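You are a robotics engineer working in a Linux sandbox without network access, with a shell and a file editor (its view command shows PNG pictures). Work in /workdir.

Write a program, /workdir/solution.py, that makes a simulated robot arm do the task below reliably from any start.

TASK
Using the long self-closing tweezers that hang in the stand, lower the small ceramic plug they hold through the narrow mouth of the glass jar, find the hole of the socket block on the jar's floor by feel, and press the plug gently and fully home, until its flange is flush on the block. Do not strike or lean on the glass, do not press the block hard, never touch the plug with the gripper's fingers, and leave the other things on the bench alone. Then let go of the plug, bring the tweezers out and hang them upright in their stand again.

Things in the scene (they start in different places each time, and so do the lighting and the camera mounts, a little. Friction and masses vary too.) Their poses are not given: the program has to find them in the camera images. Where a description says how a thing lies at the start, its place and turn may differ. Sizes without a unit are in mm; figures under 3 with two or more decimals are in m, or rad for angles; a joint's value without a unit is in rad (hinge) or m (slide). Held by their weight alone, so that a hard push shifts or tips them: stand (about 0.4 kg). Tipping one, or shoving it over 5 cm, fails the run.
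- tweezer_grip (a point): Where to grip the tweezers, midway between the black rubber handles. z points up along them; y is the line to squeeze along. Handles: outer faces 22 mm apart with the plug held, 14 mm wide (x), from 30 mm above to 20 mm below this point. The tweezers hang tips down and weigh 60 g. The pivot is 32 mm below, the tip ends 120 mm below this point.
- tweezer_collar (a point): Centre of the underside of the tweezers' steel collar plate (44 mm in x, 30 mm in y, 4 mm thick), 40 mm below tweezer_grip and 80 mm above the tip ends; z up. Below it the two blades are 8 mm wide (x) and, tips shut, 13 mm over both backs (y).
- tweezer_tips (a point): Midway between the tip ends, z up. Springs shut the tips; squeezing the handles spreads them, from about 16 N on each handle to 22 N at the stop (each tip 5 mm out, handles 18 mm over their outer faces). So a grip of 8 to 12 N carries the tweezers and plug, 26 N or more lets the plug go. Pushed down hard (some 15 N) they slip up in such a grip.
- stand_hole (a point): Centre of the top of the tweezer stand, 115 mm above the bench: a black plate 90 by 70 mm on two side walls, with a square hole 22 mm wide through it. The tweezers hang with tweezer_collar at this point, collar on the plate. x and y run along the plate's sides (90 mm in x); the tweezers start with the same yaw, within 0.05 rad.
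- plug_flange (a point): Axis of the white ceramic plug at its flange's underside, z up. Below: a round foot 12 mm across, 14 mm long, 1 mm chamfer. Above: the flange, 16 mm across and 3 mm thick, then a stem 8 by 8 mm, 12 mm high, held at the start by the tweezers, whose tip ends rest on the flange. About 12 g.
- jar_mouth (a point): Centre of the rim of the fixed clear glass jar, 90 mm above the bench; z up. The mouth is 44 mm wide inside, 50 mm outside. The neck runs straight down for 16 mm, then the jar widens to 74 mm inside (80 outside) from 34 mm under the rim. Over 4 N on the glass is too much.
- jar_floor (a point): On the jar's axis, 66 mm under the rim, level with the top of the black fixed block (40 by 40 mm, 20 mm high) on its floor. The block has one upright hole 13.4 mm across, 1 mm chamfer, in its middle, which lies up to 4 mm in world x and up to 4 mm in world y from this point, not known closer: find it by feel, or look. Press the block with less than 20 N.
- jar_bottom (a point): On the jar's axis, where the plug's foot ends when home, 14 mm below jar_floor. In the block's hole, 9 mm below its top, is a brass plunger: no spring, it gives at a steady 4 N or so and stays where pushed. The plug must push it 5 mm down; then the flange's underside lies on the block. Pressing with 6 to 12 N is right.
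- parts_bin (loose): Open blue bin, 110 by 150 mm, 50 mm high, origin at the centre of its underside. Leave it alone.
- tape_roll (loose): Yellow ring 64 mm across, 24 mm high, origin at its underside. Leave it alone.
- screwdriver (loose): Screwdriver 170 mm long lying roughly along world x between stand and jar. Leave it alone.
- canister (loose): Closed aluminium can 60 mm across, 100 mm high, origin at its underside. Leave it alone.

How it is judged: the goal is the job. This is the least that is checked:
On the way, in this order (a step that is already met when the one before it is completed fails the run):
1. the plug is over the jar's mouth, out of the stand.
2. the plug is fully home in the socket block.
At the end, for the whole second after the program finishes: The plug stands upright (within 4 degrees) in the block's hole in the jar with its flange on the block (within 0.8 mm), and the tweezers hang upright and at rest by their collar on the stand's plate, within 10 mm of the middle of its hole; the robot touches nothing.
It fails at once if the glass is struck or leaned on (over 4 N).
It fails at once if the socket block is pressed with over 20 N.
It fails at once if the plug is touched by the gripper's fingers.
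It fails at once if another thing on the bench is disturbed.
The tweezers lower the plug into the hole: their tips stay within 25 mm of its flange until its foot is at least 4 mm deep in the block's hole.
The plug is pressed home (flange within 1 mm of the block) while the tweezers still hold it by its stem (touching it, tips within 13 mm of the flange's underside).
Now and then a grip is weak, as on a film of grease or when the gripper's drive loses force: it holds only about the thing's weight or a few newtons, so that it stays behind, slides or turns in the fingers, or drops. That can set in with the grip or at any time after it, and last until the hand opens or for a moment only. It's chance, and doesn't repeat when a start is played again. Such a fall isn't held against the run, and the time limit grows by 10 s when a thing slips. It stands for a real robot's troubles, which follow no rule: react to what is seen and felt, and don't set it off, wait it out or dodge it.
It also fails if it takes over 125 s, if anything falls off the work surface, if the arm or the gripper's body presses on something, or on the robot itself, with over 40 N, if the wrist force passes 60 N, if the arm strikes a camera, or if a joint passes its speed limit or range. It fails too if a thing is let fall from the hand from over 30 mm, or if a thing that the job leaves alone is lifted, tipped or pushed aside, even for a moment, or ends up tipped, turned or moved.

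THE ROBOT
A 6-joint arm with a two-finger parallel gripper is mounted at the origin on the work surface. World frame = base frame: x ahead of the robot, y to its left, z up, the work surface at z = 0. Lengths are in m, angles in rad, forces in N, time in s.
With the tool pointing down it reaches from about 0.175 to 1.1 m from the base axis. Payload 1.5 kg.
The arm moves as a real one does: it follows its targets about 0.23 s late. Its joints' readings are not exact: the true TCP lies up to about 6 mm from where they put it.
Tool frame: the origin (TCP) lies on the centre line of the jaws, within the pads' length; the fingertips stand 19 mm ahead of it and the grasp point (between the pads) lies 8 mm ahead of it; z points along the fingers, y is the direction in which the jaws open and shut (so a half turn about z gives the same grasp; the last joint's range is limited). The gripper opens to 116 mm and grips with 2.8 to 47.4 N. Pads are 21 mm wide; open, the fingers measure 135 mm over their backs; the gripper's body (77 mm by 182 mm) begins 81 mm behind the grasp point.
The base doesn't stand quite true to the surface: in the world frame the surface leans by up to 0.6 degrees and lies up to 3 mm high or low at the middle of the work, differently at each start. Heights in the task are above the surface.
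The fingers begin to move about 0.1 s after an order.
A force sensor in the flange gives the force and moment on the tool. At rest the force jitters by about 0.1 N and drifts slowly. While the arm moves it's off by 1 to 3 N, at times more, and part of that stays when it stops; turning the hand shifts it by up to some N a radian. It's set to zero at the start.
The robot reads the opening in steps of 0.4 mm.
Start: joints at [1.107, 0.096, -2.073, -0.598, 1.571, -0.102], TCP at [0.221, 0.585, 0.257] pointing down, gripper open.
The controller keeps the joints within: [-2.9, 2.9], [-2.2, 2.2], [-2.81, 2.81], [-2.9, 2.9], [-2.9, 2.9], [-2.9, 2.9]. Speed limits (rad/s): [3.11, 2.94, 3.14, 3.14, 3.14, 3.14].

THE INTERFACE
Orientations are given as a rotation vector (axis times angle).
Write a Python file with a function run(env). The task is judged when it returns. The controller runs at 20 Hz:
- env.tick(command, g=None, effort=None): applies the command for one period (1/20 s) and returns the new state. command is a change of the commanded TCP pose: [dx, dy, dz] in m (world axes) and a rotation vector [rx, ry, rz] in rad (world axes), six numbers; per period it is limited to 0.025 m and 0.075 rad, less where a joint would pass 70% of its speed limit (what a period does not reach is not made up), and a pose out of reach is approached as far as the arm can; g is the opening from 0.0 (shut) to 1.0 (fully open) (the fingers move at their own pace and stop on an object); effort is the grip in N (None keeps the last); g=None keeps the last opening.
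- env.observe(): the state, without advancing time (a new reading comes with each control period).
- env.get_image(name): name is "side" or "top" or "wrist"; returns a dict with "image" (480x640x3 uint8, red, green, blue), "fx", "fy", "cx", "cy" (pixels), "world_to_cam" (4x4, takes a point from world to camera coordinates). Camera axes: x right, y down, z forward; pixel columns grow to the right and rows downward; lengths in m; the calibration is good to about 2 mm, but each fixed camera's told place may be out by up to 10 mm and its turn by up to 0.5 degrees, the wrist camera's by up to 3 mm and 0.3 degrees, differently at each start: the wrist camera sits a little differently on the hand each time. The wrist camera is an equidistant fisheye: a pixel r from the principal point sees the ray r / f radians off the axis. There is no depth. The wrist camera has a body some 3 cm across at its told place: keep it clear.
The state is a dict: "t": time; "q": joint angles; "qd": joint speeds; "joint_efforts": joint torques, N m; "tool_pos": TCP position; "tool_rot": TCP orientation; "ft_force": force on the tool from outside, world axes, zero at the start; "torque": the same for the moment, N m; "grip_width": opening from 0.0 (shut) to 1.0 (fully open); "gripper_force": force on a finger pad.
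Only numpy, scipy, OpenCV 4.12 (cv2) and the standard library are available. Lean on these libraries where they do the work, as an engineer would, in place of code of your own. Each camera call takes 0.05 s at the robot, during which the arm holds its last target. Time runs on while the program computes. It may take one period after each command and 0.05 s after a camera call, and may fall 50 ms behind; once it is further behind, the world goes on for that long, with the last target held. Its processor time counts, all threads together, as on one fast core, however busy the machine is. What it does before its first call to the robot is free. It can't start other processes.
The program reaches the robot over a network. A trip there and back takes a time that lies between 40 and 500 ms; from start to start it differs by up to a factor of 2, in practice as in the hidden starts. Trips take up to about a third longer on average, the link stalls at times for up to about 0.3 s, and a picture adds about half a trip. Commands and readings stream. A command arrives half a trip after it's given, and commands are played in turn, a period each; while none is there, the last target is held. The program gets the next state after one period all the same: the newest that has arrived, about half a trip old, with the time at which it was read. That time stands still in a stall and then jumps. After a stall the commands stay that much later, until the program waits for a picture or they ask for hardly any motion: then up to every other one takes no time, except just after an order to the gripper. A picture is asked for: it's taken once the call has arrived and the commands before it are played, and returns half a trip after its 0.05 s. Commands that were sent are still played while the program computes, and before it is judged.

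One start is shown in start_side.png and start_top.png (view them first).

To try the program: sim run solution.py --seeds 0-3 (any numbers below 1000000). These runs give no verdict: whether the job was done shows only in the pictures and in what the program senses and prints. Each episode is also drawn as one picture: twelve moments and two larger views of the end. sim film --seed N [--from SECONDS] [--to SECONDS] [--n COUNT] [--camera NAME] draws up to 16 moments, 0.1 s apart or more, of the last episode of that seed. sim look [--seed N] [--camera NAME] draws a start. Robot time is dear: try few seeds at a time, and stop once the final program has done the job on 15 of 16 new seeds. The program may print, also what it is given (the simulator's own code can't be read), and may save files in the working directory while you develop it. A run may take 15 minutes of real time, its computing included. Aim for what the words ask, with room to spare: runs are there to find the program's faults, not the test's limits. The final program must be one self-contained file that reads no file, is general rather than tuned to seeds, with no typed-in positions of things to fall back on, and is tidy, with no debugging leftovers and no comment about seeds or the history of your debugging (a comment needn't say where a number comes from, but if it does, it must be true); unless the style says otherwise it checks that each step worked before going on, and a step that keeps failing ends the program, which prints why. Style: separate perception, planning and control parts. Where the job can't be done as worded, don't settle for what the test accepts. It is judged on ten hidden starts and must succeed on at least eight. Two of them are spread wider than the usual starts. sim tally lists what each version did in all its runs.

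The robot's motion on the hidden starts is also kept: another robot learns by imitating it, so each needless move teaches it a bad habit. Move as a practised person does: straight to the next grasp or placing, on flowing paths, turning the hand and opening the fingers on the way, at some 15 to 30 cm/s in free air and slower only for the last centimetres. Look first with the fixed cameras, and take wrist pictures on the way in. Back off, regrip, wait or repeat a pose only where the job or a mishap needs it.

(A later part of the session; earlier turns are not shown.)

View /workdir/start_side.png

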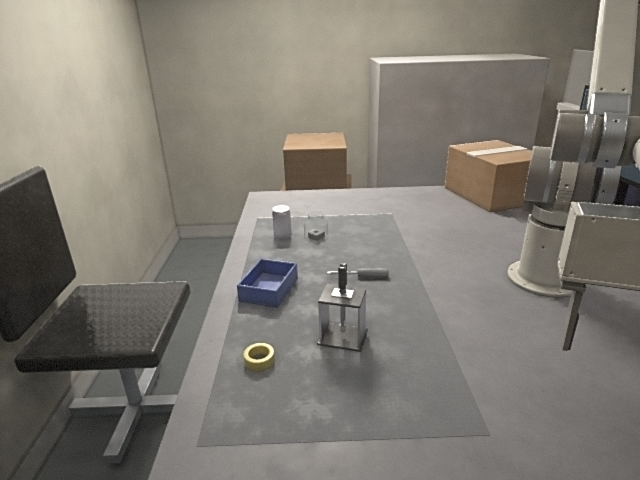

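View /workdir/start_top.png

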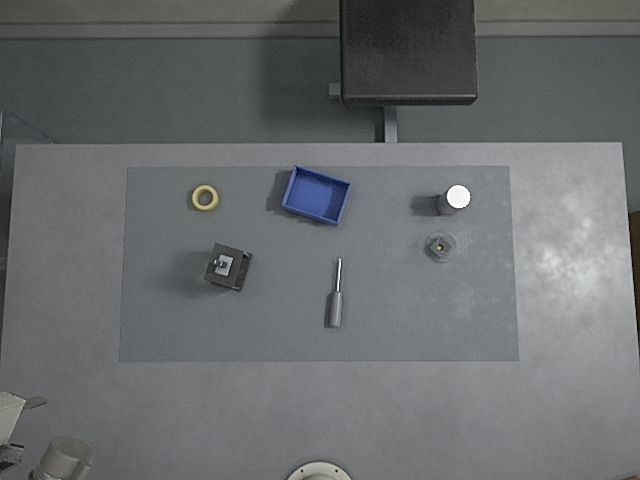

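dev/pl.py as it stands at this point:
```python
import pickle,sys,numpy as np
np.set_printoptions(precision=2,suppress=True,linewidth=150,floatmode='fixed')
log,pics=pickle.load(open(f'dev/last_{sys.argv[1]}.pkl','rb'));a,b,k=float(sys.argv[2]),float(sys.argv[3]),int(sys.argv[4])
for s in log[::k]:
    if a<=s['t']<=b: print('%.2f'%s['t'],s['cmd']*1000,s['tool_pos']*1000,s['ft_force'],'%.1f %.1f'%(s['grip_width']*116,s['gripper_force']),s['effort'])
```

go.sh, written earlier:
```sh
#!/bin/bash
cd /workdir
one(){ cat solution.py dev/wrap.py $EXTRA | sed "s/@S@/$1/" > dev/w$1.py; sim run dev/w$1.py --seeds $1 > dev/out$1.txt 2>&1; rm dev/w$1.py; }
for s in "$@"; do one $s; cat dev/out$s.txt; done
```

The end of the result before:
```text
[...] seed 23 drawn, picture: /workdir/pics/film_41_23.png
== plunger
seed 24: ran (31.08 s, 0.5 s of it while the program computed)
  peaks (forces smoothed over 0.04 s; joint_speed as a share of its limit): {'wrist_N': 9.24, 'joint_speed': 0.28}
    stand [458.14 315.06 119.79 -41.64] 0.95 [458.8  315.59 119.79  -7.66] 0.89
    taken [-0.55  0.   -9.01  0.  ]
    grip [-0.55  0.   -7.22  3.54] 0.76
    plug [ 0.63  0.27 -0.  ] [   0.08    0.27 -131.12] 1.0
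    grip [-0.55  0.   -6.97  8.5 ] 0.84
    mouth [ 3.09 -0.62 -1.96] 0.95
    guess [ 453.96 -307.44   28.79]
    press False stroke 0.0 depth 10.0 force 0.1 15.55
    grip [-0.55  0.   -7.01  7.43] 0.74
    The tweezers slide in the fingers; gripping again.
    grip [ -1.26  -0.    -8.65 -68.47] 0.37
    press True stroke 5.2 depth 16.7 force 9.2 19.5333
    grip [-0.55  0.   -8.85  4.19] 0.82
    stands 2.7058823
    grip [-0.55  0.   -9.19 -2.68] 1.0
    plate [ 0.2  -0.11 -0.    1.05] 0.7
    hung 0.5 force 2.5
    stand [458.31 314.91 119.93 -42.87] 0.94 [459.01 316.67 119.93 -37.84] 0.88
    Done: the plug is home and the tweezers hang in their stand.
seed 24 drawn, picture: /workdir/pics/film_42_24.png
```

```bash
cd /workdir; python3 dev/pl.py 23 20.9 23.3 1; f(){ sed "s/@MODE@/$1/;s/@N@/$3/" dev/fault.py > dev/fx.py; echo "== $1"; EXTRA=dev/fx.py dev/go.sh $2 | grep -v -e mount -e '1 run' -e printed -e hole; };  sed -i 's/g=22.3/g=22.5/' dev/fault.py; f slide 22 4
```

```bash
cd /workdir; cat solution.py
```

```text
20.93 [668.34 269.85 156.70] [669.84 270.62 160.04] [-2.20 -5.35  9.71] 21.9 11.0 11.0
20.98 [668.34 269.85 156.70] [669.96 270.63 160.02] [-1.92 -5.46 10.04] 21.9 11.0 11.0
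21.02 [668.34 269.85 156.70] [670.05 270.69 160.00] [-2.09 -5.33 10.74] 21.9 11.0 11.0
21.07 [668.34 269.85 156.70] [670.11 270.69 159.97] [-1.86 -5.31 10.75] 21.9 11.0 11.0
21.14 [668.34 269.85 159.97] [670.14 270.72 159.95] [-2.18 -5.58 11.14] 21.9 11.0 11.0
21.18 [668.34 269.85 159.97] [670.16 270.72 159.91] [-1.98 -5.50 10.95] 21.9 11.0 35.0
21.23 [668.34 269.85 159.97] [670.19 270.70 159.92] [-1.90 -5.71 11.02] 21.9 11.0 35.0
21.27 [668.34 269.85 159.97] [670.21 270.72 159.93] [-2.06 -5.52 11.15] 21.9 11.0 35.0
21.32 [668.34 269.85 159.97] [670.20 270.74 159.91] [-2.15 -5.47 11.19] 21.9 11.0 35.0
21.38 [668.34 269.85 159.97] [670.22 270.73 159.91] [-2.14 -5.38 11.30] 21.9 11.0 35.0
21.43 [668.34 269.85 159.97] [670.23 270.72 159.92] [-2.08 -5.43 11.46] 21.9 11.0 35.0
21.49 [668.34 269.85 159.97] [670.13 270.79 159.84] [-0.32 -3.91  4.47] 17.3 35.3 35.0
21.52 [672.63 271.16 165.05] [669.83 270.84 159.35] [-1.13 -4.82 -1.26] 17.3 34.9 35.0
21.52 [672.63 271.16 167.10] [669.83 270.84 159.35] [-1.13 -4.82 -1.26] 17.3 34.9 35.0
21.57 [672.63 271.16 170.72] [669.77 270.99 159.30] [-1.51 -5.16 -1.83] 17.3 34.9 35.0
21.69 [672.63 271.16 175.77] [669.34 270.95 159.01] [-1.05 -5.83 -0.55] 17.3 34.9 35.0
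21.73 [671.98 270.96 181.39] [669.05 270.87 158.81] [-0.88 -5.40 -0.40] 17.3 34.9 35.0
21.77 [671.34 270.77 187.14] [668.75 270.78 158.57] [-0.72 -5.54 -0.61] 17.3 34.9 35.0
21.84 [670.70 270.57 192.89] [668.53 270.68 158.37] [-0.60 -5.55 -0.77] 17.3 34.9 35.0
21.88 [670.06 270.38 198.63] [668.40 270.67 158.28] [-0.80 -5.48 -0.62] 17.3 34.9 35.0
21.93 [669.41 270.18 204.38] [668.27 270.62 158.17] [-0.65 -5.45 -0.55] 17.3 34.9 35.0
21.97 [668.77 269.99 210.13] [668.12 270.58 158.07] [-0.88 -5.47 -0.73] 17.3 34.9 35.0
22.02 [668.34 269.85 216.08] [667.81 270.50 158.27] [-0.84 -5.12 -0.72] 17.3 34.9 35.0
22.04 [668.34 269.85 222.47] [667.61 270.42 158.64] [-0.75 -5.32 -0.83] 17.3 34.9 35.0
22.07 [668.34 269.85 228.85] [667.31 270.35 159.55] [-1.09 -6.16 -1.67] 17.3 34.9 35.0
22.12 [668.34 269.85 235.23] [667.26 270.33 162.23] [-1.37 -5.78 -1.38] 17.3 34.9 35.0
22.22 [668.34 269.85 241.61] [668.61 270.74 171.47] [-0.81 -5.29 -1.43] 17.3 34.9 35.0
22.23 [668.34 269.85 247.99] [668.93 270.82 173.59] [-0.63 -5.41 -0.79] 17.3 34.9 35.0
22.28 [668.34 269.85 254.38] [669.74 271.06 180.17] [-0.01 -4.71 -1.32] 17.3 34.9 35.0
22.38 [668.34 269.85 260.76] [670.21 271.20 193.13] [-0.31 -4.77 -0.49] 17.3 34.9 8.0
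22.43 [668.34 269.85 267.14] [669.92 271.13 199.19] [-0.60 -4.36 -0.21] 17.3 34.9 8.0
22.48 [668.34 269.85 273.39] [669.56 271.04 204.08] [-1.44 -5.54 -1.38] 17.3 34.9 8.0
22.51 [668.34 269.85 278.45] [669.26 270.93 207.93] [-1.90 -5.69 -1.29] 17.3 34.9 8.0
22.56 [668.34 269.85 282.06] [668.90 270.82 213.80] [-1.82 -5.24 -0.56] 17.3 34.9 8.0
22.60 [668.34 269.85 284.11] [668.72 270.76 218.80] [-1.39 -5.03 -1.56] 17.3 34.9 8.0
22.68 [668.34 269.85 284.97] [668.58 270.71 228.03] [-1.57 -5.30 -0.47] 22.6 9.2 8.0
22.73 [668.34 269.85 284.97] [668.59 270.73 234.32] [-1.14 -5.09 -0.68] 22.6 8.0 8.0
22.76 [668.34 269.85 284.97] [668.62 270.73 238.58] [-1.81 -5.12 -1.28] 22.6 8.0 8.0
== slide
seed 22: ran (11.96 s, 0.14 s of it while the program computed)
  peaks (forces smoothed over 0.04 s; joint_speed as a share of its limit): {'wrist_N': 3.22, 'joint_speed': 0.17}
    stand [569.59 178.79 115.52 317.59] 0.98 [570.35 179.21 115.52 317.54] 0.89
    taken [-1.02  0.   -9.54  0.  ]
    grip [-1.02 -0.   -9.34 -6.07] 0.74
    plug [ 0.19  0.16 -0.  ] [  -0.83    0.16 -132.44] 1.0
    FAULT on 9.575
    Stopped: the tweezers have dropped out of the hand.
seed 22 drawn, picture: /workdir/pics/film_43_22.png
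```

```text
"""Seat a ceramic plug in the socket at the bottom of a glass jar, using self-closing tweezers."""
import itertools
from dataclasses import dataclass

import cv2
import numpy as np
from scipy.ndimage import map_coordinates
from scipy.optimize import least_squares
from scipy.spatial.transform import Rotation

MM = 1e-3
DT = 0.05
UP = np.array([0.0, 0.0, 1.0])
# The hand frame is the tool frame turned so that z points up when the fingers point down.
HAND_TO_TOOL = np.diag([1.0, -1.0, -1.0, 1.0])

# Sizes from the task description.
STAND_TOP = 115 * MM
RIM_TOP = 90 * MM
BLOCK_TOP = 24 * MM
GRASP_AHEAD = 8 * MM
FULL_OPENING = 116 * MM
GRIP_TO_COLLAR = 40 * MM
GRIP_TO_TIPS = 120 * MM
GRIP_TO_FLANGE = 123 * MM
FOOT_LENGTH = 14 * MM
GRIP_TO_FOOT = GRIP_TO_FLANGE + FOOT_LENGTH
PLUNGER_TRAVEL = 5 * MM
HANDLES_CARRIED = 22 * MM
HANDLES_SQUEEZED = 18 * MM

# The carrying grip is too light to spread the tips even if the tweezers slide and it acts high on the handles.
CARRY_GRIP, PRESS_GRIP, RELEASE_GRIP = 8.0, 11.0, 35.0
SEATING_FORCE = 7.5
CLEAR_OPENING = 50 * MM
ATTEMPTS = 4


class Failure(Exception):
    """A step could not be completed."""


def turn(yaw):
    return Rotation.from_euler("z", yaw).as_matrix()


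# ---------------------------------------------------------------- perception

class View:
    """A picture and the projection that goes with it."""

    def __init__(self, shot, world_to_cam=None, fisheye=False):
        self.shot = shot
        self.rgb = shot["image"]
        self.grey = cv2.GaussianBlur(self.rgb.astype(np.float32).mean(2), (0, 0), 0.7)
        self.pose = np.array(shot["world_to_cam"] if world_to_cam is None else world_to_cam)
        self.focal = np.array([shot["fx"], shot["fy"]])
        self.centre = np.array([shot["cx"], shot["cy"]])
        self.fisheye = fisheye

    def project(self, points):
        p = points @ self.pose[:3, :3].T + self.pose[:3, 3]
        if self.fisheye:
            r = np.hypot(p[..., 0], p[..., 1]) + 1e-12
            scale = np.arctan2(r, p[..., 2]) / r
        else:
            scale = 1 / p[..., 2]
        return p[..., :2] * scale[..., None] * self.focal + self.centre

    def sample(self, pixels):
        return map_coordinates(self.grey, [pixels[..., 1], pixels[..., 0]], order=1, mode="nearest")

    def plan_view(self, image, centre, half, step, yaw=0.0):
        """Resample an image on a level grid; returns it with the grid's points."""
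        u, v = np.meshgrid(*(np.arange(-int(h / step), int(h / step) + 1) * step for h in half))
        points = centre + np.dstack([u, v]) @ turn(yaw)[:, :2].T
        pixels = self.project(points).astype(np.float32)
        flat = cv2.remap(image, pixels, None, cv2.INTER_LINEAR, borderMode=cv2.BORDER_REPLICATE)
        return flat.astype(np.float32), points


class Outline:
    """Points on a model's edges. Each row: point, tangent, direction to the bright side, signed."""

    def __init__(self, *rows):
        self.rows = np.vstack(rows)
        self.points = self.rows[:, :3]
        self.signed = self.rows[:, 9] > 0

    @staticmethod
    def line(a, b, bright, count=12, signed=True):
        """A straight edge between two points given in mm."""
        along = np.subtract(b, a) / np.linalg.norm(np.subtract(b, a))
        return np.c_[np.linspace(a, b, count) * MM, np.tile([*along, *bright, signed], (count, 1))]

    @staticmethod
    def arc(radius, z, span, count, outward):
        """Part of a level circle about the origin (mm), centred on +x; outward is 1 if bright outside, else -1."""
        a = np.linspace(-span, span, count)
        radial = np.c_[np.cos(a), np.sin(a), 0 * a]
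        return np.c_[(radius * radial + z * UP) * MM, np.cross(UP, radial), outward * radial, np.ones(count)]

    @classmethod
    def rectangle(cls, hx, hy, z, signed):
        return np.vstack([edge for s in (-1, 1) for edge in (
            cls.line([s * hx, 2 - hy, z], [s * hx, hy - 2, z], [-s, 0, 0], 16, signed),
            cls.line([2 - hx, s * hy, z], [hx - 2, s * hy, z], [0, -s, 0], 16, signed))])

    def in_picture(self, view, place, params):
        """Pixels of the edge points, and their normals towards the bright side."""
        pixels, along, bright = (view.project(place(params, self.points + MM * d))
                                 for d in (0, self.rows[:, 3:6], self.rows[:, 6:9]))
        normals = (along - pixels)[:, ::-1] * [1, -1]
        normals /= np.linalg.norm(normals, axis=1, keepdims=True)
        return pixels, normals * np.sign(((bright - pixels) * normals).sum(1, keepdims=True))

    def search(self, view, place, candidates):
        """The candidate parameters that put the most contrast on the edges."""
        _, normals = self.in_picture(view, place, candidates[len(candidates) // 2])
        pixels = view.project(place(candidates[:, None], self.points))
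        step = view.sample(pixels + 1.5 * normals) - view.sample(pixels - 1.5 * normals)
        return candidates[np.tanh(np.where(self.signed, step, abs(step)) / 70).sum(1).argmax()]

    def fit(self, view, place, prior, spread, start=None, reaches=(3, 2, 1.5)):
        """Fit the parameters of place(params, points); also says which points lie on an edge."""
        params = np.array(prior if start is None else start, float)
        for reach in reaches:
            pixels, normals = self.in_picture(view, place, params)
            offsets = np.arange(-reach - 0.5, reach + 0.6, 0.25)
            profile = view.sample(pixels[:, None] + offsets[:, None] * normals[:, None])
            slope, offsets = profile[:, 4:] - profile[:, :-4], offsets[2:-2]
            slope = np.where(self.signed[:, None], slope, abs(slope))
            best, peak = slope.argmax(1), slope.max(1)
            crest = np.clip(slope - 0.6 * peak[:, None], 0, None) * (abs(offsets - offsets[best, None]) <= 1)
            found = pixels + ((crest @ offsets) / (crest.sum(1) + 1e-9))[:, None] * normals
            weight = np.clip(peak / 8, 0, 1) * (best > 0) * (best < len(offsets) - 1)

            def misfit(p):
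                return ((view.project(place(p, self.points)) - found) * normals).sum(1)

            params = least_squares(lambda p: np.r_[weight * misfit(p), 0.5 * (p - prior) / spread], params,
                                   loss="soft_l1", f_scale=0.3, x_scale=spread, max_nfev=6).x
        return params, (abs(misfit(params)) < 0.7) & (weight > 0.4)


def grid(*axes):
    return np.array(list(itertools.product(*axes)))


def shifted(params, points):
    return points + params


def placed(params, points):
    """Points moved by (x, y, z, yaw)."""
    return points @ turn(params[3]).T + params[:3]


def gripped(params, points):
    """Points of the tweezers in the hand frame: grip point at (x, y, z), swung about y by a pitch."""
    cos, sin = np.cos(params[..., 3]), np.sin(params[..., 3])
    x, y, z = np.moveaxis(points, -1, 0)
    return np.stack([cos * x + sin * z, y + 0 * cos, cos * z - sin * x], -1) + params[..., :3]


FIXED = 0.01 * MM  # the spread that keeps a length at its prior in a fit
# In pictures the dark plate looks a little larger than it is, the bright collar a little smaller.
PLATE = Outline(Outline.rectangle(45.2, 35.2, 0, signed=False))
COLLAR = Outline(Outline.rectangle(21.7, 14.7, 4, signed=True))
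# The silhouette of the fully open black pads, in the tool frame.
PADS = Outline(*(edge for s in (-1, 1) for edge in (
    Outline.line([-9, s * 58, 16.1], [7.5, s * 58, 16.1], [0, 0, 1]),
    Outline.line([-10.9, s * 58, 14], [-10.9, s * 58, -23], [-1, 0, 0]),
    Outline.line([9.1, s * 58.7, 16.1], [9.1, s * 60.2, 16.1], [0, 0, 1], 4))))
# What the wrist camera sees of gripped tweezers, about their grip point: collar and handle ends.
TWEEZERS = Outline(Outline.line([21.7, -13, -36], [21.7, 13, -36], [-1, 0, 0]),
                   Outline.line([-21.7, -4, -36], [-21.7, 4, -36], [1, 0, 0], 6, signed=False),
                   *(edge for s in (-1, 1) for edge in (
                       Outline.line([7, s * 8.5, -20], [7, s * 10.3, -20], [1, 0, 0], 4),
                       Outline.line([-7, s * 8.3, 30], [-7, s * 10.2, 30], [-1, 0, 0], 6))))
FLANGE = Outline(Outline.arc(8, 1, 0.8, 15, outward=-1))
# The inner edge of the jar's mouth, about the point jar_floor.
MOUTH = Outline(Outline.arc(22, 66, 3.09, 60, outward=1))
BENCH_MIDDLE, BENCH_HALF = np.array([0.56, 0.0, 0.0]), (0.33, 0.56)


def peaks(score, points, count, radius):
    """The highest separate maxima of a plan-view score, as (value, point)."""
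    score = score.copy()
    for _ in range(count):
        _, value, _, (col, row) = cv2.minMaxLoc(score)
        yield value, points[row, col]
        cv2.circle(score, (col, row), radius, 0, -1)


def match_stand(view, centre, reach, step, yaws):
    """Best (score, position, yaw) for the plate's and the collar's edges near a point."""
    light = np.log(view.grey + 10)
    border = int(50 * MM / step)
    matches = []
    for yaw in yaws:
        flat, points = view.plan_view(light, centre, (reach + 50 * MM,) * 2, step, yaw)
        dy, dx = (np.tanh(d / 0.08) for d in np.gradient(flat))
        score = 0
        for half, rectify in (((45 * MM, 35 * MM), np.abs), ((22 * MM, 15 * MM), np.positive)):
            i, j = (round(h / step) for h in half)
            ex, ey = cv2.blur(dx, (1, 2 * j - 1)), cv2.blur(dy, (2 * i - 1, 1))
            sides = np.roll(ex, i, 1), -np.roll(ex, -i, 1), np.roll(ey, j, 0), -np.roll(ey, -j, 0)
            score = score + sum(map(rectify, sides)) / 8
        _, value, _, (col, row) = cv2.minMaxLoc(score[border:-border, border:-border])
        matches.append((value, points[row + border, col + border], yaw))
    return max(matches, key=lambda m: m[0])


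def spot_stand(top):
    """Rough position and yaw of the stand: a colourless patch rich in edges that matches its outline."""
    step = 2.5 * MM
    flat, points = top.plan_view(top.rgb, BENCH_MIDDLE + STAND_TOP * UP, BENCH_HALF, step)
    light = np.log(flat + 10)
    edges = np.minimum(np.hypot(*np.gradient(light.mean(2))), 0.25)
    coloured = cv2.GaussianBlur(abs(light[..., 0] - light[..., 2]), (0, 0), 2) > 0.35
    edges[cv2.dilate(coloured.astype(np.uint8), np.ones((9, 9))) > 0] = 0
    matches = []
    for _, point in peaks(cv2.GaussianBlur(edges, (0, 0), 25 * MM / step), points, 4, 40):
        matches.append(match_stand(top, point, 35 * MM, 1.25 * MM, np.radians(np.arange(-90, 90, 4))))
        if matches[-1][0] > 0.6:
            break
    score, position, yaw = max(matches, key=lambda m: m[0])
    if score < 0.45:
        raise Failure("the top camera does not show the tweezer stand")
    return position, yaw


def spot_jar(top, stand):
    """Rough position of the socket: a small dark patch with a brass dot in it."""
    step = 2 * MM
    flat, points = top.plan_view(top.rgb, BENCH_MIDDLE + BLOCK_TOP * UP, BENCH_HALF, step)
    light = np.log(flat + 10)
    grey, warmth = light.mean(2), light[..., 0] - light[..., 2]

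    def blur(image, size):
        return cv2.GaussianBlur(image, (0, 0), size / step)

    def around(image, radius):
        return [np.roll(image, (round(radius * np.sin(a) / step), round(radius * np.cos(a) / step)), (0, 1))
                for a in np.radians(np.arange(0, 360, 30))]

    dark = np.sort(around(blur(grey, 6 * MM), 40 * MM), 0)[1] - blur(grey, 9 * MM)
    brass = blur(warmth, 3 * MM) - np.max(around(blur(warmth, 5 * MM), 18 * MM), 0)
    score = np.sqrt(np.clip(dark + 0.08, 0, 0.3) * np.clip(cv2.dilate(brass, np.ones((5, 5))), 0, 0.2))
    score[np.linalg.norm((points - stand)[..., :2], axis=2) < 0.1] = 0
    score[abs(blur(warmth, 20 * MM) - np.median(warmth)) > 0.15] = 0
    value, point = next(peaks(blur(score, 4 * MM), points, 1, 1))
    if value < 0.03:
        raise Failure("the top camera does not show the jar")
    return point


def measure_stand(view, guess, yaw):
    """(x, y, z, yaw) of the plate and of the collar on it, or None."""
    _, position, yaw = match_stand(view, guess, 30 * MM, 0.8 * MM, yaw + np.radians(np.arange(-6, 7, 3)))
    plate, on_plate = PLATE.fit(view, placed, np.r_[position, yaw], np.array([10 * MM] * 3 + [0.1]),
                                reaches=(4, 2, 1.5))
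    collar, on_collar = COLLAR.fit(view, placed, plate, np.array([5 * MM, 5 * MM, FIXED, 0.1]),
                                   reaches=(6, 3, 1.5))
    print("stand", plate * 1000, round(on_plate.mean(), 2), collar * 1000, round(on_collar.mean(), 2))  #DBG
    return (plate, collar) if min(on_plate.mean(), on_collar.mean()) > 0.4 else None


def track_plate(view, plate):
    """The pose of the empty plate, partly hidden by the hand; the old pose if too little shows."""
    pose, on_edge = PLATE.fit(view, placed, plate, np.array([5 * MM, 5 * MM, FIXED, 0.05]), reaches=(4, 2))
    print("plate", (pose - plate) * 1000, round(on_edge.mean(), 2))  #DBG
    return pose if on_edge.mean() > 0.4 else plate


def measure_grip(view, x=None, z=None):
    """Parameters of gripped() for the tweezers, or None if they are not between the fingers.

    One picture cannot tell x from z, so one of the two has to be given.
    """
    xs = np.arange(-8, 8.1, 0.4) * MM if x is None else [x]
    zs = np.arange(-46, 19, 0.8) * MM if z is None else [z]
    start = TWEEZERS.search(view, gripped, grid(xs, [0], zs, np.arange(-0.2, 0.205, 0.0125)))
    spread = np.array([20 * MM if x is None else FIXED, FIXED, 20 * MM if z is None else FIXED, 0.1])
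    grip, on_edge = TWEEZERS.fit(view, gripped, start, spread, reaches=(2.5, 1.5))
    print("grip", grip * 1000, round(on_edge.mean(), 2))  #DBG
    return grip if on_edge.mean() > 0.5 else None


def measure_plug(view, grip):
    """How far the plug's flange, seen against the dark stand, is off the tweezers' axis; None if it does not show."""
    expected = gripped(grip, -GRIP_TO_FLANGE * UP)
    start = FLANGE.search(view, shifted, expected + grid(*[np.arange(-2, 2.1, 0.5) * MM] * 2, [0]))
    flange, on_edge = FLANGE.fit(view, shifted, expected, np.array([3 * MM, 3 * MM, FIXED]), start, (1.5, 1.5))
    print("plug", (flange - expected) * 1000, flange * 1000, round(on_edge.mean(), 2))  #DBG
    return flange - expected if on_edge.mean() > 0.85 else None


def find_brass(view, guess):
    """Centre of the socket's hole at the guess's height, from the brass plunger seen in it, or None."""
    step = 0.4 * MM
    flat, points = view.plan_view(view.rgb, guess - 4.5 * MM * UP, (40 * MM, 40 * MM), step)
    warmth = cv2.GaussianBlur((flat[..., 0] - flat[..., 2]) / (flat.sum(2) + 30), (0, 0), 2)
    spot = cv2.GaussianBlur(warmth, (0, 0), 3 * MM / step) - cv2.GaussianBlur(warmth, (0, 0), 8 * MM / step)
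    near = np.linalg.norm((points - guess)[..., :2], axis=2) < 25 * MM
    _, _, _, (col, row) = cv2.minMaxLoc(spot, near.astype(np.uint8))
    distance = np.linalg.norm(points - points[row, col], axis=2)
    inside, outside = np.median(warmth[distance < 4 * MM]), np.median(warmth[abs(distance - 11 * MM) < 2 * MM])
< truncated lines 310-471 >
...oints], axis=0), axis=1).sum()
            speed = min(speed, max(length, 0.02) * 0.9 / (np.linalg.norm(swing) + 1e-9))
        for target, share in zip(*trajectory([self.target, *points], radii, speed, end_speed)):
            self.step(target, Rotation.from_rotvec(share ** 2 * (3 - 2 * share) * swing) * start)
            if until():
                return True
        return False

    def rise(self, points, radii=(), speed=0.15, **options):
        """A move that starts straight up after a descent."""
        self.leads = list(self.ELBOW_LEAD[:, None] * elbow_twist(self.state))
        return self.move(points, radii, speed, **options)

    def creep(self, speed):
        """One period downwards, never far enough ahead of the readings to press hard."""
        lowest = min(self.position[2] - 3.5 * MM, self.target[2])
        self.step(np.r_[self.target[:2], max(self.target[2] - speed * DT, lowest)])

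    def ease_off(self):
        """Stop pressing: aim at the height where the hand is."""
        self.step(np.r_[self.target[:2], self.position[2]])


class Job:
    """The steps of the task, and what is known of the scene so far."""

    def __init__(self, env):
        self.arm = Arm(env)
        top = View(env.get_image("top"))
        self.camera = WristCamera(env)
        position, yaw = spot_stand(top)
        self.plate = np.r_[position, yaw]
        self.stand_to_jar = spot_jar(top, position) - position
        self.hole = None
        self.jar_yaw = None
        self.first_load = None
        self.grip = None
        self.grip_seen = None
        self.plug_offset = np.zeros(3)

    def do(self):
        self.take_tweezers()
        self.find_hole()
        for _ in range(2):
            self.seat_plug()
            if self.leave_plug():
                break
            print("The plug has not stayed in the socket.")
        else:
            raise Failure("could not leave the plug in the socket")
        self.hang_tweezers()
        self.check_hung()

    def look(self, lag=0.1):
        """A wrist picture as the lagging arm comes in; the longer the lag allowed, the sharper."""
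        self.arm.hold(lag)
        views = self.camera.look()
        self.arm.refresh()
        return views

    def upright(self, yaw):
        """The hand attitude at this yaw that holds the tweezers upright."""
        return Rotation.from_euler("yz", [-self.grip[3] if abs(self.grip[3]) > 0.04 else 0.0, yaw])

    def reach(self, length, attitude=None):
        """World vector from the hand to the point this far down the tweezers."""
        attitude = self.arm.attitude if attitude is None else attitude
        return attitude.apply(gripped(self.grip, -length * UP) + self.plug_offset)

    def empty_handed(self):
        return self.arm.opening < HANDLES_SQUEEZED - 4 * MM

    def close_on_handles(self):
        arm = self.arm
        arm.fingers(0)
        return arm.hold(1.5, lambda: abs(arm.opening - HANDLES_CARRIED) < 2 * MM
                        and arm.state["gripper_force"] > 0.7 * CARRY_GRIP)

    def update_grip(self, hand_view, touched=False, risen=None):
        """Follow the tweezers' movement in the hand since the last picture; returns how far they slid up.

        Changing light alone mimics small movements, so these count only after the tips have touched something.
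        After a regrip, risen is how far the open hand moved up along them.
        """
        if self.empty_handed():
            raise Failure("the tweezers have dropped out of the hand")
        if risen is None:
            seen = measure_grip(hand_view, x=self.grip_seen[0])
        else:
            seen = measure_grip(hand_view, z=self.grip_seen[2] - risen)
        if seen is None:
            seen = self.grip_seen - [0, 0, risen or 0, 0]
        change, self.grip_seen = seen - self.grip_seen, seen
        if touched or abs(change[2]) > 2.2 * MM or abs(change[3]) > 0.035:
            self.grip = self.grip + change
        return change[2]

    def take_tweezers(self):
        arm = self.arm
        for _ in range(ATTEMPTS):
            arm.fingers(CLEAR_OPENING)
            viewpoint = placed(self.plate, np.array([-30, 0, 112]) * MM)
            arm.move([viewpoint], attitude=Rotation.from_euler("z", self.plate[3]))
            seen = measure_stand(self.look(0.2)[0], self.plate[:3], self.plate[3])
            if seen is None:
                continue
            self.plate, collar = seen
            grasp = collar[:3] + (GRIP_TO_COLLAR + GRASP_AHEAD) * UP
            arm.move([grasp + 45 * MM * UP, grasp - 1.5 * MM * UP], [30 * MM], speed=0.15,
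                     attitude=Rotation.from_euler("z", collar[3]))
            arm.hold(0.2)
            arm.step(grasp)
            if self.close_on_handles() and self.draw_tweezers(collar):
                return
            print("The grip on the tweezers did not hold; gripping again.")
            arm.fingers(CLEAR_OPENING)
            arm.hold(1.0, lambda: arm.opening > 35 * MM)
            arm.move([np.r_[arm.target[:2], viewpoint[2]]], speed=0.15)
        raise Failure("could not take the tweezers from their stand")

    def draw_tweezers(self, collar):
        """Lift the gripped tweezers clear of the stand; if they slip, leave them hanging there."""
        arm = self.arm
        x, _, z = arm.attitude.inv().apply(collar[:3] + GRIP_TO_COLLAR * UP - arm.position)
        self.grip, self.plug_offset = np.array([x, 0, z, 0]), np.zeros(3)
        if arm.rise([np.r_[self.plate[:2], arm.position[2] + 120 * MM]], speed=0.13, until=self.empty_handed):
            return False
        hand_view = self.look()[1]
        if self.empty_handed():
            return False
        print("taken", self.grip * 1000)  #DBG
        self.grip_seen = measure_grip(hand_view, x=x)
        if self.grip_seen is None:
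            self.grip_seen = self.grip.copy()
        if abs(self.grip_seen[2] - z) > 5.5 * MM or arm.state["gripper_force"] < 0.7 * CARRY_GRIP:
            self.grip = self.grip_seen
            self.lower_into_stand()
            return False
        self.grip[2] = (z + self.grip_seen[2]) / 2
        offset = measure_plug(hand_view, self.grip)
        if offset is not None:
            self.plug_offset = offset
        elif arm.opening > HANDLES_CARRIED + 0.3 * MM:
            raise Failure("the plug is no longer in the tweezers")
        return True

    def find_hole(self):
        """Carry the plug to just short of the jar's mouth and look into it."""
        arm = self.arm
        guess = self.plate[:3] + self.stand_to_jar
        # With the jaws across the arm's plane, the arm's swerves run along the open tips, not into the stem.
        self.jar_yaw = np.arctan2(guess[1], guess[0])
        for back in (35 * MM, 70 * MM, 20 * MM):
            foot = guess - back * turn(self.jar_yaw)[:, 0] + 105 * MM * UP
            attitude = self.upright(self.jar_yaw)
            arm.move([foot - self.reach(GRIP_TO_FOOT, attitude)], attitude=attitude, until=self.empty_handed)
            world_view, hand_view = self.look(0.2)
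            self.update_grip(hand_view)
            self.hole = measure_hole(world_view, guess)
            print('guess', guess * 1000)  #DBG
            if self.hole is not None:
                return
        raise Failure("the wrist camera does not show the socket's hole")

    def foot_depth(self):
        """How far the plug's foot should be below the top of the block."""
        return self.hole[2] - (self.arm.position + self.reach(GRIP_TO_FOOT))[2]

    def seat_plug(self):
        """Lower the plug where the hole was seen; if it lands on the block instead, feel around."""
        arm = self.arm
        free = arm.usual_push()
        for offset in search_pattern(self.jar_yaw):
            attitude = self.upright(self.jar_yaw)
            entry = self.hole + offset - self.reach(GRIP_TO_FOOT, attitude)
            height = arm.target[2] - entry[2]
            arm.move([entry + 0.9 * height * UP, entry + 4 * MM * UP], [15 * MM], speed=0.1, end_speed=0.005,
                     attitude=attitude, until=lambda: arm.push() - free > 5 or self.empty_handed())
            if self.press_home():
                return
            print("The plug did not go home; feeling for the hole again.")
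            arm.ease_off()
            arm.rise([arm.target + (self.foot_depth() + 35 * MM) * UP], speed=0.06)
            self.update_grip(self.look()[1], touched=True)
        raise Failure("could not find the hole with the plug")

    def press_home(self):
        """Press until the flange is on the block, regripping if the tweezers slide; False if the plug is blocked."""
        free, limit = self.arm.usual_push(), FOOT_LENGTH + 4.5 * MM
        for attempt in range(ATTEMPTS):
            stopped = self.press(free, limit)
            print("press", stopped, "stroke %.1f depth %.1f force %.1f" % (self.stroke() * 1000, self.foot_depth() * 1000, self.arm.push() - free), self.arm.state["t"])  #DBG
            if stopped and abs(self.stroke() - PLUNGER_TRAVEL) < 1.2 * MM and self.foot_depth() > 10 * MM:
                return True
            slid = self.update_grip(self.look(0)[1], touched=True)
            if stopped:
                return self.foot_depth() > (8 if self.stroke() > 0.7 * PLUNGER_TRAVEL else 11.5) * MM
            if slid > 1.5 * MM:
                print("The tweezers slide in the fingers; gripping again.")
                self.regrip(attempt)
            else:
                limit += 3 * MM
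        raise Failure("the grip is too weak to press the plug home")

    def stroke(self):
        """How far the plug has gone since it first met a lasting load."""
        return 0.0 if self.first_load is None else self.foot_depth() - self.first_load

    def press(self, free, limit):
        """Creep down; True when something firm is met, False when the depth limit is reached without."""
        arm = self.arm
        arm.fingers(0, PRESS_GRIP if self.grip[2] > -GRASP_AHEAD - 8 * MM else CARRY_GRIP)
        earlier_load, loaded_at = self.first_load, None
        for _ in range(round(15 / DT)):
            load, depth = arm.push() - free, self.foot_depth()
            if load < 1.5 or depth < -8 * MM:
                loaded_at = None
            elif load > 2.2 and loaded_at is None:
                loaded_at = depth
            self.first_load = loaded_at if earlier_load is None else earlier_load
            travel = 0.0 if loaded_at is None else depth - loaded_at
            if load > 5.5 and abs(depth) < 5 * MM and travel < 1.2 * MM:
                arm.ease_off()
                return True
            if load > SEATING_FORCE and not arm.hold(0.3, lambda: arm.push() - free < SEATING_FORCE - 1):
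                return True
            if depth > limit or self.empty_handed():
                break
            aimed = travel + arm.position[2] - arm.target[2]
            nearly_home = loaded_at is not None and aimed > PLUNGER_TRAVEL + 1.5 * MM
            arm.creep((1.2 if nearly_home or load > 6 else 5) * MM)
        arm.ease_off()
        return False

    def regrip(self, attempt):
        """Briefly open the fingers, wider with each attempt, while the tweezers stand on the plug, and grip afresh."""
        arm = self.arm
        before = arm.position[2]
        arm.fingers(HANDLES_CARRIED + (attempt + 1) * 12 * MM)
        arm.hold(0.05)
        arm.move([arm.target + (self.grip[2] + GRASP_AHEAD) * UP], speed=0.08)
        arm.hold(0.15 * (attempt + 1))
        self.close_on_handles()
        self.update_grip(self.look(0)[1], touched=True, risen=arm.position[2] - before)

    def leave_plug(self):
        """Spread the tips, draw the tweezers out of the jar and see whether the plug has stayed."""
        arm = self.arm
        arm.ease_off()
        for attempt in range(ATTEMPTS):
            arm.fingers(0, RELEASE_GRIP)
            if arm.hold(1.2, lambda: arm.opening < HANDLES_SQUEEZED + 0.5 * MM):
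                break
            print("The tips do not spread; gripping again.")
            self.regrip(attempt)
        else:
            raise Failure("could not spread the tips to let the plug go")
        seated = arm.position[2]

        def relax_when_clear():
            if arm.position[2] > seated + 14 * MM:
                arm.fingers(0)

        arm.rise([arm.target + 125 * MM * UP], speed=0.13, until=relax_when_clear)
        world_view, hand_view = self.look()
        self.update_grip(hand_view, touched=True)
        return plug_stands(world_view, self.hole)

    def hang_tweezers(self):
        arm = self.arm
        self.plug_offset = np.zeros(3)
        attitude = self.upright(self.plate[3])
        over = self.plate[:3] - self.reach(GRIP_TO_TIPS, attitude)
        arm.move([over + 45 * MM * UP, over + 12 * MM * UP], [40 * MM], attitude=attitude, until=self.empty_handed)
        for _ in range(ATTEMPTS):
            world_view, hand_view = self.look()
            self.update_grip(hand_view)
            self.plate = track_plate(world_view, self.plate)
            if self.lower_into_stand():
                break
            print("The tips missed the stand's hole; trying again.")
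            arm.rise([self.plate[:3] - self.reach(GRIP_TO_TIPS) + 25 * MM * UP], speed=0.08)
        else:
            raise Failure("could not get the tips into the stand's hole")
        arm.fingers(CLEAR_OPENING)
        arm.hold(1.0, lambda: arm.opening > HANDLES_CARRIED + 3 * MM)
        arm.rise([arm.target + 65 * MM * UP])

    def lower_into_stand(self):
        """Thread the tips through the plate and set the collar down; False if stopped short."""
        arm = self.arm
        free = arm.usual_push()
        attitude = self.upright(self.plate[3])
        threaded, hung = (self.plate[:3] - self.reach(length, attitude) for length in (GRIP_TO_TIPS, GRIP_TO_COLLAR))
        path = [threaded + 5 * MM * UP] if arm.target[2] > threaded[2] + 8 * MM else []
        if not arm.move(path + [hung + 1.5 * MM * UP], [5 * MM], speed=0.1, attitude=attitude,
                        until=lambda: arm.push() - free > 5 or self.empty_handed()):
            for _ in range(round(4 / DT)):
                gap = arm.position[2] - hung[2]
                if arm.push() - free > (1.5 if gap < 4 * MM else 5) or gap < -4 * MM:
                    break
                arm.creep(3 * MM)
        arm.ease_off()
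        print("hung %.1f force %.1f" % ((arm.position[2] - hung[2]) * 1000, arm.push() - free))  #DBG
        return arm.position[2] < hung[2] + 30 * MM

    def check_hung(self):
        seen = measure_stand(self.look()[0], self.plate[:3], self.plate[3])
        if seen is None or np.linalg.norm(seen[0][:2] - seen[1][:2]) > 8 * MM:
            raise Failure("the tweezers cannot be seen hanging in the middle of their stand")


def run(env):
    try:
        Job(env).do()
        print("Done: the plug is home and the tweezers hang in their stand.")
    except Failure as reason:
        print(f"Stopped: {reason}.")
```

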